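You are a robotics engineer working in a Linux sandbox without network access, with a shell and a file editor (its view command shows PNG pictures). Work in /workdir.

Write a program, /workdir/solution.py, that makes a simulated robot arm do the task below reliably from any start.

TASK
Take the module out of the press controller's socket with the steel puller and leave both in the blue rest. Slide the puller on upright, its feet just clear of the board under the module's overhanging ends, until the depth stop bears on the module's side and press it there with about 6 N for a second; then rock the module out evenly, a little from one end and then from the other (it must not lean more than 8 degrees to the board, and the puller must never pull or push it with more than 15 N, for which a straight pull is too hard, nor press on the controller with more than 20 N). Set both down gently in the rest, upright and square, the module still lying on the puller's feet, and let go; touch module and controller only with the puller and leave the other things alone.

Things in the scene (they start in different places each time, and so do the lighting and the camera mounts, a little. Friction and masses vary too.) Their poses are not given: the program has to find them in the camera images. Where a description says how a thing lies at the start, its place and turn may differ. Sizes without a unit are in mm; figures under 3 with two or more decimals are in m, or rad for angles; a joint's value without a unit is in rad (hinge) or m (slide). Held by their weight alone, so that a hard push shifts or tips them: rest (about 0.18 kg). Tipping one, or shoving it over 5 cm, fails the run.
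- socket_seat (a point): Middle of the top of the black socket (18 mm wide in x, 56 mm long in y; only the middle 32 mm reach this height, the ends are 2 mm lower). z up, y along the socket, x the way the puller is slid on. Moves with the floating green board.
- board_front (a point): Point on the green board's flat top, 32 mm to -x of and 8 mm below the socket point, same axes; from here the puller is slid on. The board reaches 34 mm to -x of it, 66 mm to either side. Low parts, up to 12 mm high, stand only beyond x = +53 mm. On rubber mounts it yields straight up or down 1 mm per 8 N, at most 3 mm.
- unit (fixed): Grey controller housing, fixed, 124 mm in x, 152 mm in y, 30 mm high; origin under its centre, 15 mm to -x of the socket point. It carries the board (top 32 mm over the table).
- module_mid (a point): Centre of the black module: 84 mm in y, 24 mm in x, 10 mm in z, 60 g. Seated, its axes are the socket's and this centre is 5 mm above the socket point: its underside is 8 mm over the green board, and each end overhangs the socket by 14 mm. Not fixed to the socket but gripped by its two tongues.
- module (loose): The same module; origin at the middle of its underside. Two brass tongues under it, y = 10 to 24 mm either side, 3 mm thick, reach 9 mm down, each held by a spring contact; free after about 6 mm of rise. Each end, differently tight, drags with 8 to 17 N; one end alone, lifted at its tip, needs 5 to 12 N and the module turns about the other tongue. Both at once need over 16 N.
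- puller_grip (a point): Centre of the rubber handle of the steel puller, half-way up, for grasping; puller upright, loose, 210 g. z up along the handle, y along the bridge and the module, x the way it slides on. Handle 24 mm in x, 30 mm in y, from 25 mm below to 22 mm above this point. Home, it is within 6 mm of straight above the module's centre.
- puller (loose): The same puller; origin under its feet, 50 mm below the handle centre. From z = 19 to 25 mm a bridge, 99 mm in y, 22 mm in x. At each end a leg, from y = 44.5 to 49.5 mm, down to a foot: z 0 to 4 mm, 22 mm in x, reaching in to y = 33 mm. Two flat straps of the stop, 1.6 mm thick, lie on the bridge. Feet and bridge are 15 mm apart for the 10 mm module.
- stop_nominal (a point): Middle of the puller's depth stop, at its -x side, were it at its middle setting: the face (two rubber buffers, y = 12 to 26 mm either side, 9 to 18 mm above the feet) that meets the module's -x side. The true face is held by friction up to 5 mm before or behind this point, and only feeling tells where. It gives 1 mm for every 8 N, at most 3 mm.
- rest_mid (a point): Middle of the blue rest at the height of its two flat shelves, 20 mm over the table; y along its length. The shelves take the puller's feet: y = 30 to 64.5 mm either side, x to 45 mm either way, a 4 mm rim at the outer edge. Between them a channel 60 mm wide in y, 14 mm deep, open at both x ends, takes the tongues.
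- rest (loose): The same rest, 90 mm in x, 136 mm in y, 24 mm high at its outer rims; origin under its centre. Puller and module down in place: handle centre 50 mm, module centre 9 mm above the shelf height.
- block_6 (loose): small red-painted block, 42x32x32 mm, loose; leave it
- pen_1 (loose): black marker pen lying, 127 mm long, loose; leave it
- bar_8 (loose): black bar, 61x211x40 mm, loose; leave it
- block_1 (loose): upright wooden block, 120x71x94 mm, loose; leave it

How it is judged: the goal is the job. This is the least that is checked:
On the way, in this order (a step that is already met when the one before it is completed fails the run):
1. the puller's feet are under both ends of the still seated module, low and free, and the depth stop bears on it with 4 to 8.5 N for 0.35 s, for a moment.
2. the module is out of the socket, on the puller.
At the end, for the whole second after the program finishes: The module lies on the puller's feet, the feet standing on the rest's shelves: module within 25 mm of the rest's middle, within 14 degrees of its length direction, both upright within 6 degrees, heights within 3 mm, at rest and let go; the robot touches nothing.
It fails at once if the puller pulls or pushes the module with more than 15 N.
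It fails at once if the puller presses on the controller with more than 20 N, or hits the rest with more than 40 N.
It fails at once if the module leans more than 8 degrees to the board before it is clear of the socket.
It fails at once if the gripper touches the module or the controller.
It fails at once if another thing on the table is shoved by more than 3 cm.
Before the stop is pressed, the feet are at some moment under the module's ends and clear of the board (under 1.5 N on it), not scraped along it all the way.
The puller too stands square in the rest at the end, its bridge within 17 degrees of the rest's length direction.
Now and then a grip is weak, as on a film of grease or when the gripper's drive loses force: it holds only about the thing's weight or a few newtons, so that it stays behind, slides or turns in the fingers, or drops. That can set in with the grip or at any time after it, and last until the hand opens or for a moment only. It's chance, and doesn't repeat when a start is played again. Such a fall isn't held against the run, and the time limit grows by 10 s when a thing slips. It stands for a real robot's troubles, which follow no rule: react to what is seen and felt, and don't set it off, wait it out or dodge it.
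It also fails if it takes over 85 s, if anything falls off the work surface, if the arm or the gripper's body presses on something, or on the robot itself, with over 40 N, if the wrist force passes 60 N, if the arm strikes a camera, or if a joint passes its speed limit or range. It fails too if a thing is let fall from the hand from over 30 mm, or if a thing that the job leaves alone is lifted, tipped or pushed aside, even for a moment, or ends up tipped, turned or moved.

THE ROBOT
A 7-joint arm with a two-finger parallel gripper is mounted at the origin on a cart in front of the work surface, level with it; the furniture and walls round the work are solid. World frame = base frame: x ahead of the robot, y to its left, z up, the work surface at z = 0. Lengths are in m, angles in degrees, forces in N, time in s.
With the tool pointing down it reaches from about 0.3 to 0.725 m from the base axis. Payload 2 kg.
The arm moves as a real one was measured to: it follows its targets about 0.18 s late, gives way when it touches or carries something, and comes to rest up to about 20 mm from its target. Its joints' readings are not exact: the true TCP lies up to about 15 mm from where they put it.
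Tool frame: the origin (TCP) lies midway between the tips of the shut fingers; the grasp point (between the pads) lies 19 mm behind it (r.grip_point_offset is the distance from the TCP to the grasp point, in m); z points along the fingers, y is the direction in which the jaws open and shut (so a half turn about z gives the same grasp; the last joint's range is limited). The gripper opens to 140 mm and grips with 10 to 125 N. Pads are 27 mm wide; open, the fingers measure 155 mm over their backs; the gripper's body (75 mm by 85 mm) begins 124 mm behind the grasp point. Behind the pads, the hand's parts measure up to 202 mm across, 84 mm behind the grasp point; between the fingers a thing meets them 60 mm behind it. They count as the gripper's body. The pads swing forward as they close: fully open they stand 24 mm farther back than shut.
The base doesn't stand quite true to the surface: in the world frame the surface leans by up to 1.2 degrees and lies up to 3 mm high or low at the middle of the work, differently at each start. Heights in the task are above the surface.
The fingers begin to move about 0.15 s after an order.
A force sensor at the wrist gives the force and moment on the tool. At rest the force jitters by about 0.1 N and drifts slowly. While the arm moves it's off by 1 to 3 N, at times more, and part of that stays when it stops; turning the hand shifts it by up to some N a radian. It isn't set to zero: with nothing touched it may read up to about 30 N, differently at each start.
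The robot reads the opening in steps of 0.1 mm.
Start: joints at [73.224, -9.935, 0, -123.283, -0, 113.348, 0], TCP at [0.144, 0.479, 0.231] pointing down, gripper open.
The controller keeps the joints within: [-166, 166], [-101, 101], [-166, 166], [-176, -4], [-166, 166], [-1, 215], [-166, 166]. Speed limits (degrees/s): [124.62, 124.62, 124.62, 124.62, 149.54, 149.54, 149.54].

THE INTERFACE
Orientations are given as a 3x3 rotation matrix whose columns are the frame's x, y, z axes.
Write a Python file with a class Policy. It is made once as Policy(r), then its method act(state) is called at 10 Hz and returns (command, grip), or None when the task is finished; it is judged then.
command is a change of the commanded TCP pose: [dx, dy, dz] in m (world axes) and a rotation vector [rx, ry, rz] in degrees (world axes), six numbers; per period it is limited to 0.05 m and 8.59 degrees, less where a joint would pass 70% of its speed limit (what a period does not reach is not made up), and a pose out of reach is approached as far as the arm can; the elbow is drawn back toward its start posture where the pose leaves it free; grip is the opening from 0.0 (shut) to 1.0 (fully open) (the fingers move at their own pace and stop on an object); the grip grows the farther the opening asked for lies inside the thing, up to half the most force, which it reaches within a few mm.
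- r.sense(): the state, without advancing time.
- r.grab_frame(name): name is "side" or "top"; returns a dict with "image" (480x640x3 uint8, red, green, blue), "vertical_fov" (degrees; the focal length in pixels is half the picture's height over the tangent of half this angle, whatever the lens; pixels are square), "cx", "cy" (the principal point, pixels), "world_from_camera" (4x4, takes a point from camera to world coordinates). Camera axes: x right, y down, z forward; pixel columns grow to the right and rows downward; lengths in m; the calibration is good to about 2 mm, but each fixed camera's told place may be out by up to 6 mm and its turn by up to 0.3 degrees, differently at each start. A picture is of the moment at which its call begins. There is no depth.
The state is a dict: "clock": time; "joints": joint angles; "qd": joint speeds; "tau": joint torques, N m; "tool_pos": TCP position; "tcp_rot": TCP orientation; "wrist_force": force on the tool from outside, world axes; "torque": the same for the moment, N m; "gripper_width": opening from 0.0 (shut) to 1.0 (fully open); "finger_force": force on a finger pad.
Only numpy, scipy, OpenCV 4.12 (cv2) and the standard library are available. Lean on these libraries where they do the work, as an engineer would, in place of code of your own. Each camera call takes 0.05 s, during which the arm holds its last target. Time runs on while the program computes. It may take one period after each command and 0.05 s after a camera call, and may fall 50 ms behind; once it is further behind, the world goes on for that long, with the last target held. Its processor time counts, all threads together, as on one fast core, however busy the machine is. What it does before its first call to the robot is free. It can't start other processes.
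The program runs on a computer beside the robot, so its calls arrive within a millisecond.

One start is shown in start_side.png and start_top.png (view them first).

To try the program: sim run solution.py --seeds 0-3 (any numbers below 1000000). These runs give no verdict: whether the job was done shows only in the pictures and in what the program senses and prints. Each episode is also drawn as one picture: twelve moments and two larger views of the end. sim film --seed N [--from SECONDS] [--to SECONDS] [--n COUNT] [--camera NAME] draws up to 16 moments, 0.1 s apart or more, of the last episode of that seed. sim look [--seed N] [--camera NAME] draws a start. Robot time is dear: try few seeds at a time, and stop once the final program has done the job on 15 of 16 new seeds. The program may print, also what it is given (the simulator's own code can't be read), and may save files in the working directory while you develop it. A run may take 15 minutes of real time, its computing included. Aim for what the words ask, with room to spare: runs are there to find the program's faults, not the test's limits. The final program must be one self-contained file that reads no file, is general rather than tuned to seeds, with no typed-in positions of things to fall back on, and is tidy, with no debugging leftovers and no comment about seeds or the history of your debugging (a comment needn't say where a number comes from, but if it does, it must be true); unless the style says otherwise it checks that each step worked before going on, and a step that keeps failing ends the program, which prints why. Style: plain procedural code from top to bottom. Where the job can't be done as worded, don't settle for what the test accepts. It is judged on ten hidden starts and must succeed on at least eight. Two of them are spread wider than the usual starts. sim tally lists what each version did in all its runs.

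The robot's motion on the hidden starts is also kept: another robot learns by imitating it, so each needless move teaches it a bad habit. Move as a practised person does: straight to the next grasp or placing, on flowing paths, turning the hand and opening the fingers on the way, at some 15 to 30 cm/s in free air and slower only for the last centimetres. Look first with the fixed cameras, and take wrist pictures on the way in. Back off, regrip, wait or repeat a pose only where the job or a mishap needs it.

View /workdir/start_side.png

View /workdir/start_top.png

```bash
cd /workdir; ls -la; sim --help; sim run --help; sim look --help; sim film --help; nproc; python3 -V
```

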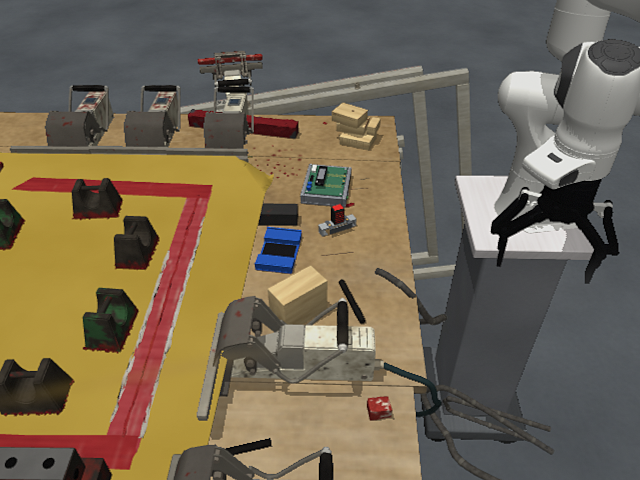

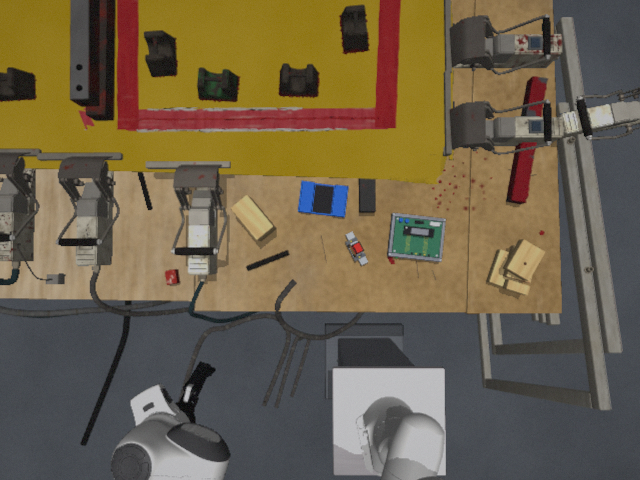

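```text
total 860
drwxr-xr-x  3 agent agent   4096 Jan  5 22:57 .
drwxr-xr-x 23 root  root    4096 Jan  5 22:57 ..
drwxr-xr-x  2 agent agent   4096 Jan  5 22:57 pics
-rw-r--r--  1 agent agent 390392 Jan  1  1970 start_side.png
-rw-r--r--  1 agent agent 474876 Jan  1  1970 start_top.png
usage: sim [-h] {run,look,film,tally} ...

positional arguments:
  {run,look,film,tally}

options:
  -h, --help            show this help message and exit
usage: sim run [-h] [--seeds SEEDS] [--film] program

positional arguments:
  program

options:
  -h, --help     show this help message and exit
  --seeds SEEDS
  --film
usage: sim look [-h] [--seed SEED] [--camera CAMERA]

options:
  -h, --help       show this help message and exit
  --seed SEED
  --camera CAMERA
usage: sim film [-h] [--seed SEED] [--from START] [--to STOP] [--n N]
                [--camera CAMERA]

options:
  -h, --help       show this help message and exit
  --seed SEED
  --from START
  --to STOP
  --n N
  --camera CAMERA
4
Python 3.13.15
```

```bash
cd /workdir; mkdir -p dev data; cat > dev/grab.py <<'E'
import numpy as np, pickle, os, time
class Policy:
    def __init__(s, r):
        s.r=r
        fr={n:[r.grab_frame(n) for _ in range(3)] for n in ("side","top")}
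        st=r.sense()
        k="%.6f"%abs(fr['top'][0]['world_from_camera'][0,3])
        pickle.dump((fr,st),open('/workdir/data/f_%s.pkl'%k,'wb'))
        print("KEY",k)
        np.set_printoptions(precision=4,suppress=True)
        for n in fr: print(n,{a:b for a,b in fr[n][0].items() if a!='image'})
        print(st, r.grip_point_offset, [a for a in dir(r) if a[0]!='_'])
    def act(s,state): return None
E
sim run dev/grab.py --seeds 0-3; ls data pics; sim look --seed 1
```

```text
seed 0: ran (1.6 s)
  peaks (forces smoothed over 0.04 s; joint_speed as a share of its limit): {'wrist_N': 0.05, 'joint_speed': 0.0}
  printed:
    KEY 0.459787
    side {'vertical_fov': 46.09252782157649, 'cx': 312.12696706144044, 'cy': 232.27476215881967, 'world_from_camera': array([[-0.9994, -0.016 ,  0.0317,  0.4818],
           [-0.0343,  0.6656, -0.7455,  1.181 ],
           [-0.0092, -0.7461, -0.6658,  0.9474],
           [ 0.    ,  0.    ,  0.    ,  1.    ]])}
    top {'vertical_fov': 52.911834814178455, 'cx': 317.2044542619752, 'cy': 235.80086909898182, 'world_from_camera': array([[ 0.0027, -0.998 ,  0.0639,  0.4598],
           [-1.    , -0.0021,  0.0097,  0.2077],
           [-0.0095, -0.0639, -0.9979,  1.3759],
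           [ 0.    ,  0.    ,  0.    ,  1.    ]])}
    {'clock': 0.3, 'joints': array([  73.2245,   -9.6547,    0.0003, -123.2346,   -0.0004,  113.3604,
             -0.0002]), 'qd': array([-0.029 , -0.0355, -0.0178,  0.0145,  0.0009,  0.0228,  0.0751]), 'tau': array([ -0.0781, -26.4739,  -0.2765,  24.1164,   0.6673,   2.567 ,
            -0.0764]), 'tool_pos': array([0.1443, 0.4787, 0.2292]), 'tcp_rot': array([[ 0.2886,  0.9574, -0.0011],
           [ 0.9574, -0.2886, -0.0037],
           [-0.0038,  0.    , -1.    ]]), 'wrist_force': array([  4.1205,   8.2167, -13.8083]), 'torque': array([ 0.2184, -0.2711, -0.0887]), 'finger_force': 0.0, 'gripper_width': 0.9999785714285714} 0.0188 ['PlanningError', 'grab_frame', 'grip_point_offset', 'sense']
seed 1: ran (1.6 s)
  peaks (forces smoothed over 0.04 s; joint_speed as a share of its limit): {'wrist_N': 0.05, 'joint_speed': 0.0}
  printed:
    KEY 0.481759
    side {'vertical_fov': 46.09252782157649, 'cx': 312.12696706144044, 'cy': 232.27476215881967, 'world_from_camera': array([[-0.9998, -0.0197,  0.0055,  0.5149],
           [-0.0172,  0.6661, -0.7457,  1.1976],
           [ 0.0111, -0.7456, -0.6663,  0.9562],
           [ 0.    ,  0.    ,  0.    ,  1.    ]])}
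    top {'vertical_fov': 52.911834814178455, 'cx': 317.2044542619752, 'cy': 235.80086909898182, 'world_from_camera': array([[-0.0192, -0.9995,  0.0231,  0.4818],
           [-0.9998,  0.019 , -0.0077,  0.2139],
           [ 0.0072, -0.0233, -0.9997,  1.3695],
           [ 0.    ,  0.    ,  0.    ,  1.    ]])}
    {'clock': 0.3, 'joints': array([  73.2261,   -9.6524,    0.0004, -123.2346,   -0.0003,  113.3615,
              0.    ]), 'qd': array([ 0.0762, -0.0052,  0.0345,  0.0102,  0.0495,  0.0513,  0.0224]), 'tau': array([ -0.4247, -26.0097,  -0.6629,  24.1999,   0.656 ,   2.6095,
            -0.0649]), 'tool_pos': array([0.1443, 0.4787, 0.2291]), 'tcp_rot': array([[ 0.2886,  0.9575, -0.0011],
           [ 0.9574, -0.2886, -0.0037],
           [-0.0039,  0.    , -1.    ]]), 'wrist_force': array([ 1.0827, -7.8821, -3.5381]), 'torque': array([-0.0959,  0.0209, -0.0894]), 'finger_force': 0.0, 'gripper_width': 0.9999785714285714} 0.0188 ['PlanningError', 'grab_frame', 'grip_point_offset', 'sense']
seed 2: ran (1.6 s)
  peaks (forces smoothed over 0.04 s; joint_speed as a share of its limit): {'wrist_N': 0.04, 'joint_speed': 0.0}
  printed:
    KEY 0.440443
    side {'vertical_fov': 46.09252782157649, 'cx': 312.12696706144044, 'cy': 232.27476215881967, 'world_from_camera': array([[-0.9993, -0.0033,  0.0369,  0.5008],
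           [-0.0292,  0.6827, -0.7301,  1.1782],
           [-0.0228, -0.7307, -0.6823,  0.9649],
           [ 0.    ,  0.    ,  0.    ,  1.    ]])}
    top {'vertical_fov': 52.911834814178455, 'cx': 317.2044542619752, 'cy': 235.80086909898182, 'world_from_camera': array([[-0.0294, -0.9974,  0.0653,  0.4404],
           [-0.9994,  0.0305,  0.0167,  0.1854],
           [-0.0186, -0.0647, -0.9977,  1.3964],
           [ 0.    ,  0.    ,  0.    ,  1.    ]])}
    {'clock': 0.3, 'joints': array([  73.223 ,   -9.6554,    0.0003, -123.2348,   -0.0002,  113.3603,
             -0.0001]), 'qd': array([ 0.0333, -0.0474, -0.0461,  0.0458, -0.0249,  0.0424, -0.0228]), 'tau': array([ -0.0056, -26.5877,  -0.1859,  24.0828,   0.659 ,   2.5552,
            -0.076 ]), 'tool_pos': array([0.1443, 0.4787, 0.2292]), 'tcp_rot': array([[ 0.2886,  0.9574, -0.0011],
           [ 0.9574, -0.2886, -0.0037],
           [-0.0038,  0.    , -1.    ]]), 'wrist_force': array([ -0.2339,  -3.1343, -11.7756]), 'torque': array([ 0.089 ,  0.1743, -0.0461]), 'finger_force': 0.0, 'gripper_width': 0.9999785714285714} 0.0188 ['PlanningError', 'grab_frame', 'grip_point_offset', 'sense']
seed 3: ran (1.6 s)
  peaks (forces smoothed over 0.04 s; joint_speed as a share of its limit): {'wrist_N': 0.03, 'joint_speed': 0.0}
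  printed:
    KEY 0.433004
    side {'vertical_fov': 46.09252782157649, 'cx': 312.12696706144044, 'cy': 232.27476215881967, 'world_from_camera': array([[-0.9972, -0.051 ,  0.0554,  0.4622],
           [-0.0753,  0.6763, -0.7328,  1.1835],
           [-0.0001, -0.7348, -0.6782,  0.9508],
           [ 0.    ,  0.    ,  0.    ,  1.    ]])}
    top {'vertical_fov': 52.911834814178455, 'cx': 317.2044542619752, 'cy': 235.80086909898182, 'world_from_camera': array([[-0.0124, -0.9977,  0.0673,  0.433 ],
           [-0.9999,  0.013 ,  0.0082,  0.1964],
           [-0.0091, -0.0672, -0.9977,  1.3883],
           [ 0.    ,  0.    ,  0.    ,  1.    ]])}
    {'clock': 0.3, 'joints': array([  73.2241,   -9.6552,    0.0001, -123.2346,   -0.0001,  113.36  ,
             -0.0002]), 'qd': array([-0.0046, -0.0211,  0.0779, -0.0877,  0.047 , -0.0192,  0.0999]), 'tau': array([  0.4508, -26.4942,   0.3592,  24.107 ,   0.6831,   2.5665,
            -0.0717]), 'tool_pos': array([0.1443, 0.4787, 0.2292]), 'tcp_rot': array([[ 0.2886,  0.9574, -0.0011],
           [ 0.9574, -0.2886, -0.0037],
           [-0.0038,  0.    , -1.    ]]), 'wrist_force': array([3.8379, 0.0033, 0.2605]), 'torque': array([ 0.0024, -0.0496, -0.0311]), 'finger_force': 0.0, 'gripper_width': 0.9999785714285714} 0.0188 ['PlanningError', 'grab_frame', 'grip_point_offset', 'sense']
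4 run
data:
f_0.433004.pkl
f_0.440443.pkl
f_0.459787.pkl
f_0.481759.pkl

pics:
picture: /workdir/pics/look_1.png
```

```bash
cd /workdir; mv data/f_0.459787.pkl data/s0.pkl; mv data/f_0.481759.pkl data/s1.pkl; mv data/f_0.440443.pkl data/s2.pkl; mv data/f_0.433004.pkl data/s3.pkl
cat > dev/getframes.sh <<'E'
sim run dev/grab.py --seeds $1 | awk '/^seed/{s=$2; sub(":","",s)} /KEY/{system("mv data/f_"$2".pkl data/s"s".pkl")}'
E
bash dev/getframes.sh 4-15; ls data
cat > dev/mont.py <<'E'
import pickle,cv2,numpy as np
for n,(x0,x1,y0,y1) in dict(top=(160,560,90,340),side=(130,480,90,380)).items():
    ims=[pickle.load(open(f'data/s{i}.pkl','rb'))[0][n][0]['image'][y0:y1,x0:x1,::-1] for i in range(16)]
    cv2.imwrite(f'pics/m_{n}.png',np.vstack([np.hstack(ims[i:i+4]) for i in range(0,16,4)]))
E
python3 dev/mont.py
```

View /workdir/pics/m_top.png

View /workdir/pics/m_side.png

View /workdir/pics/look_1.png

```text
s0.pkl
s1.pkl
s10.pkl
s11.pkl
s12.pkl
s13.pkl
s14.pkl
s15.pkl
s2.pkl
s3.pkl
s4.pkl
s5.pkl
s6.pkl
s7.pkl
s8.pkl
s9.pkl
```

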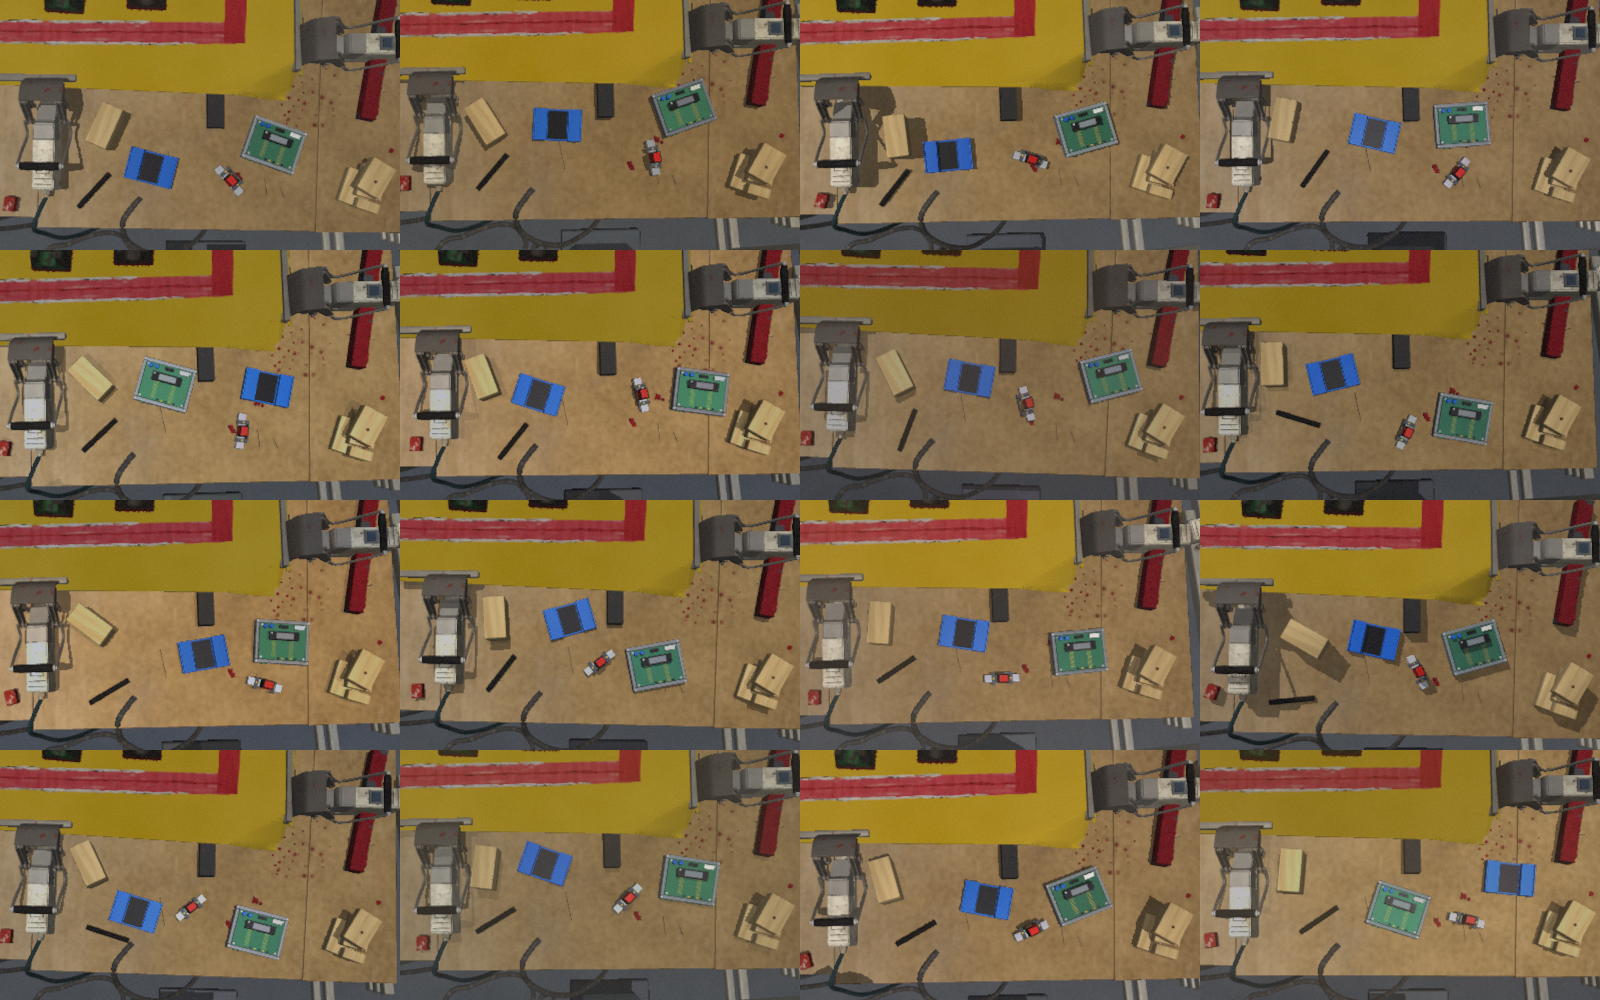

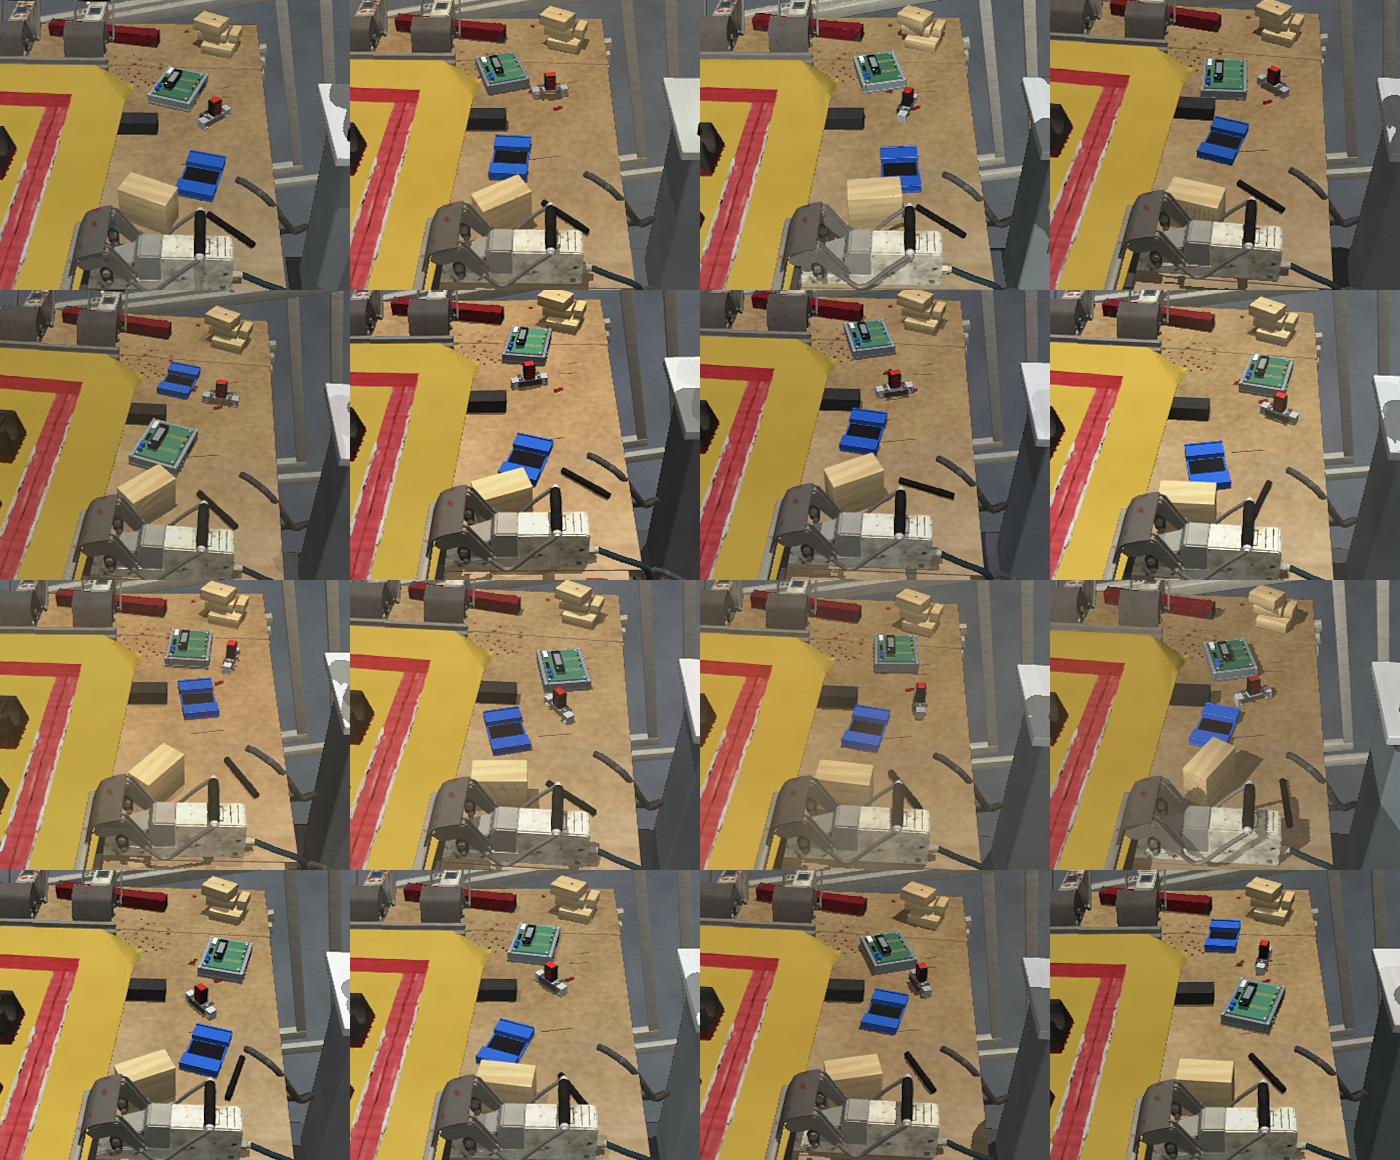

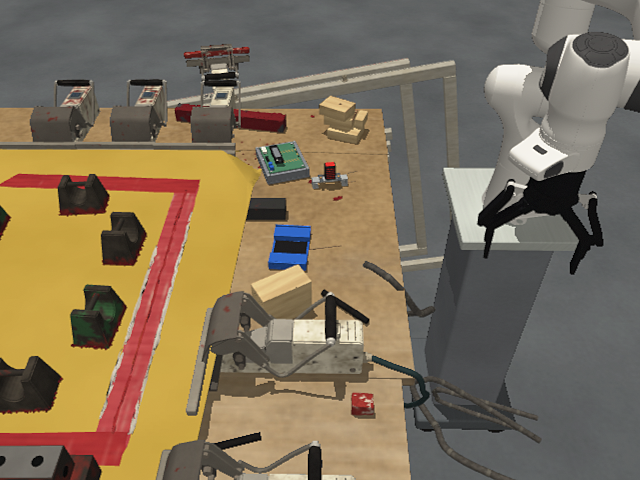

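```bash
cd /workdir; cat > dev/zoom.py <<'E'
import pickle,cv2,numpy as np
def blob(m):
    n,l,s,c=cv2.connectedComponentsWithStats(m.astype(np.uint8)); i=1+np.argmax(s[1:,4]); return c[i]
def ray(f,u,v,z):
    F=240/np.tan(np.radians(f['vertical_fov']/2));T=f['world_from_camera']
    d=T[:3,:3]@[(u-f['cx'])/F,(v-f['cy'])/F,1];return T[:3,3]+d*(z-T[2,3])/d[2]
def pr(f,p):
    F=240/np.tan(np.radians(f['vertical_fov']/2));T=f['world_from_camera']
    c=T[:3,:3].T@(p-T[:3,3]);return c[:2]/c[2]*F+[f['cx'],f['cy']]
P={0:(232,180),1:(254,157),2:(232,160),3:(257,172),4:(242,181),5:(242,145),6:(227,154),7:(206,182),8:(265,184),9:(200,163),10:(202,178),11:(218,172)}
A=[];B=[]
for i in range(12):
    fr=pickle.load(open(f'data/s{i}.pkl','rb'))[0]
    t=fr['top'][0];s=fr['side'][0]
    print(np.std(t['image'].astype(float)-fr['top'][1]['image']))
    h=cv2.cvtColor(t['image'],cv2.COLOR_RGB2HSV)
    m=(h[...,0]>55)&(h[...,0]<90)&(h[...,1]>70)&(h[...,2]>70)
    u=ray(t,*blob(cv2.morphologyEx(m.astype(np.uint8),cv2.MORPH_CLOSE,np.ones((9,9)))),.032)
    p=ray(t,P[i][0]+160,P[i][1]+90,.04); print(i,u,p)
    def crop(f,p,w):
        c=pr(f,p).round().astype(int);return cv2.resize(f['image'][c[1]-w:c[1]+w,c[0]-w:c[0]+w,::-1],(400,400),interpolation=cv2.INTER_NEAREST)
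    A+= [np.hstack([crop(t,u,40),crop(s,u,40)])];B+=[np.hstack([crop(t,p,25),crop(s,p,25)])]
for n,L in (('u',A),('p',B)):
    cv2.imwrite(f'pics/z_{n}.png',np.vstack([np.hstack(L[i:i+2]) for i in range(0,8,2)]))
E
python3 dev/zoom.py; sim look --seed 1 --camera wrist
```

View /workdir/pics/z_u.png

View /workdir/pics/z_p.png

```text
2.860344104591186
0 [ 0.5494861 -0.1017446  0.032    ] [0.45119226 0.01407554 0.04      ]
2.98100834881663
1 [ 0.61400666 -0.151235    0.032     ] [ 0.47649525 -0.06288718  0.04      ]
2.9301818669101753
2 [ 0.5653484  -0.15530181  0.032     ] [ 4.82847098e-01 -4.72428556e-04  4.00000000e-02]
2.8761302171086918
3 [ 0.57877149 -0.08823841  0.032     ] [ 0.44722727 -0.06967029  0.04      ]
2.9871557421658412
4 [0.58127505 0.18032632 0.032     ] [ 0.44548251 -0.03094072  0.04      ]
3.0139386601508154
5 [ 0.53798859 -0.19875674  0.032     ] [ 0.53132395 -0.03344647  0.04      ]
3.1025690908715204
6 [ 0.5926109  -0.23540776  0.032     ] [0.50610119 0.00090103 0.04      ]
3.1779632035385776
7 [ 0.45213204 -0.10653507  0.032     ] [0.41944173 0.05189638 0.04      ]
2.929870156776827
8 [ 0.53967239 -0.15304364  0.032     ] [ 0.42258399 -0.10037395  0.04      ]
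3.0024149730012284
9 [ 0.48504487 -0.05396351  0.032     ] [0.4893171  0.10417795 0.04      ]
2.7603863631361993
10 [ 0.50172093 -0.159716    0.032     ] [0.43291005 0.06403407 0.04      ]
2.9796360265609887
11 [ 0.54365616 -0.11254497  0.032     ] [0.47532484 0.04317695 0.04      ]
refused: cameras: side, top
```

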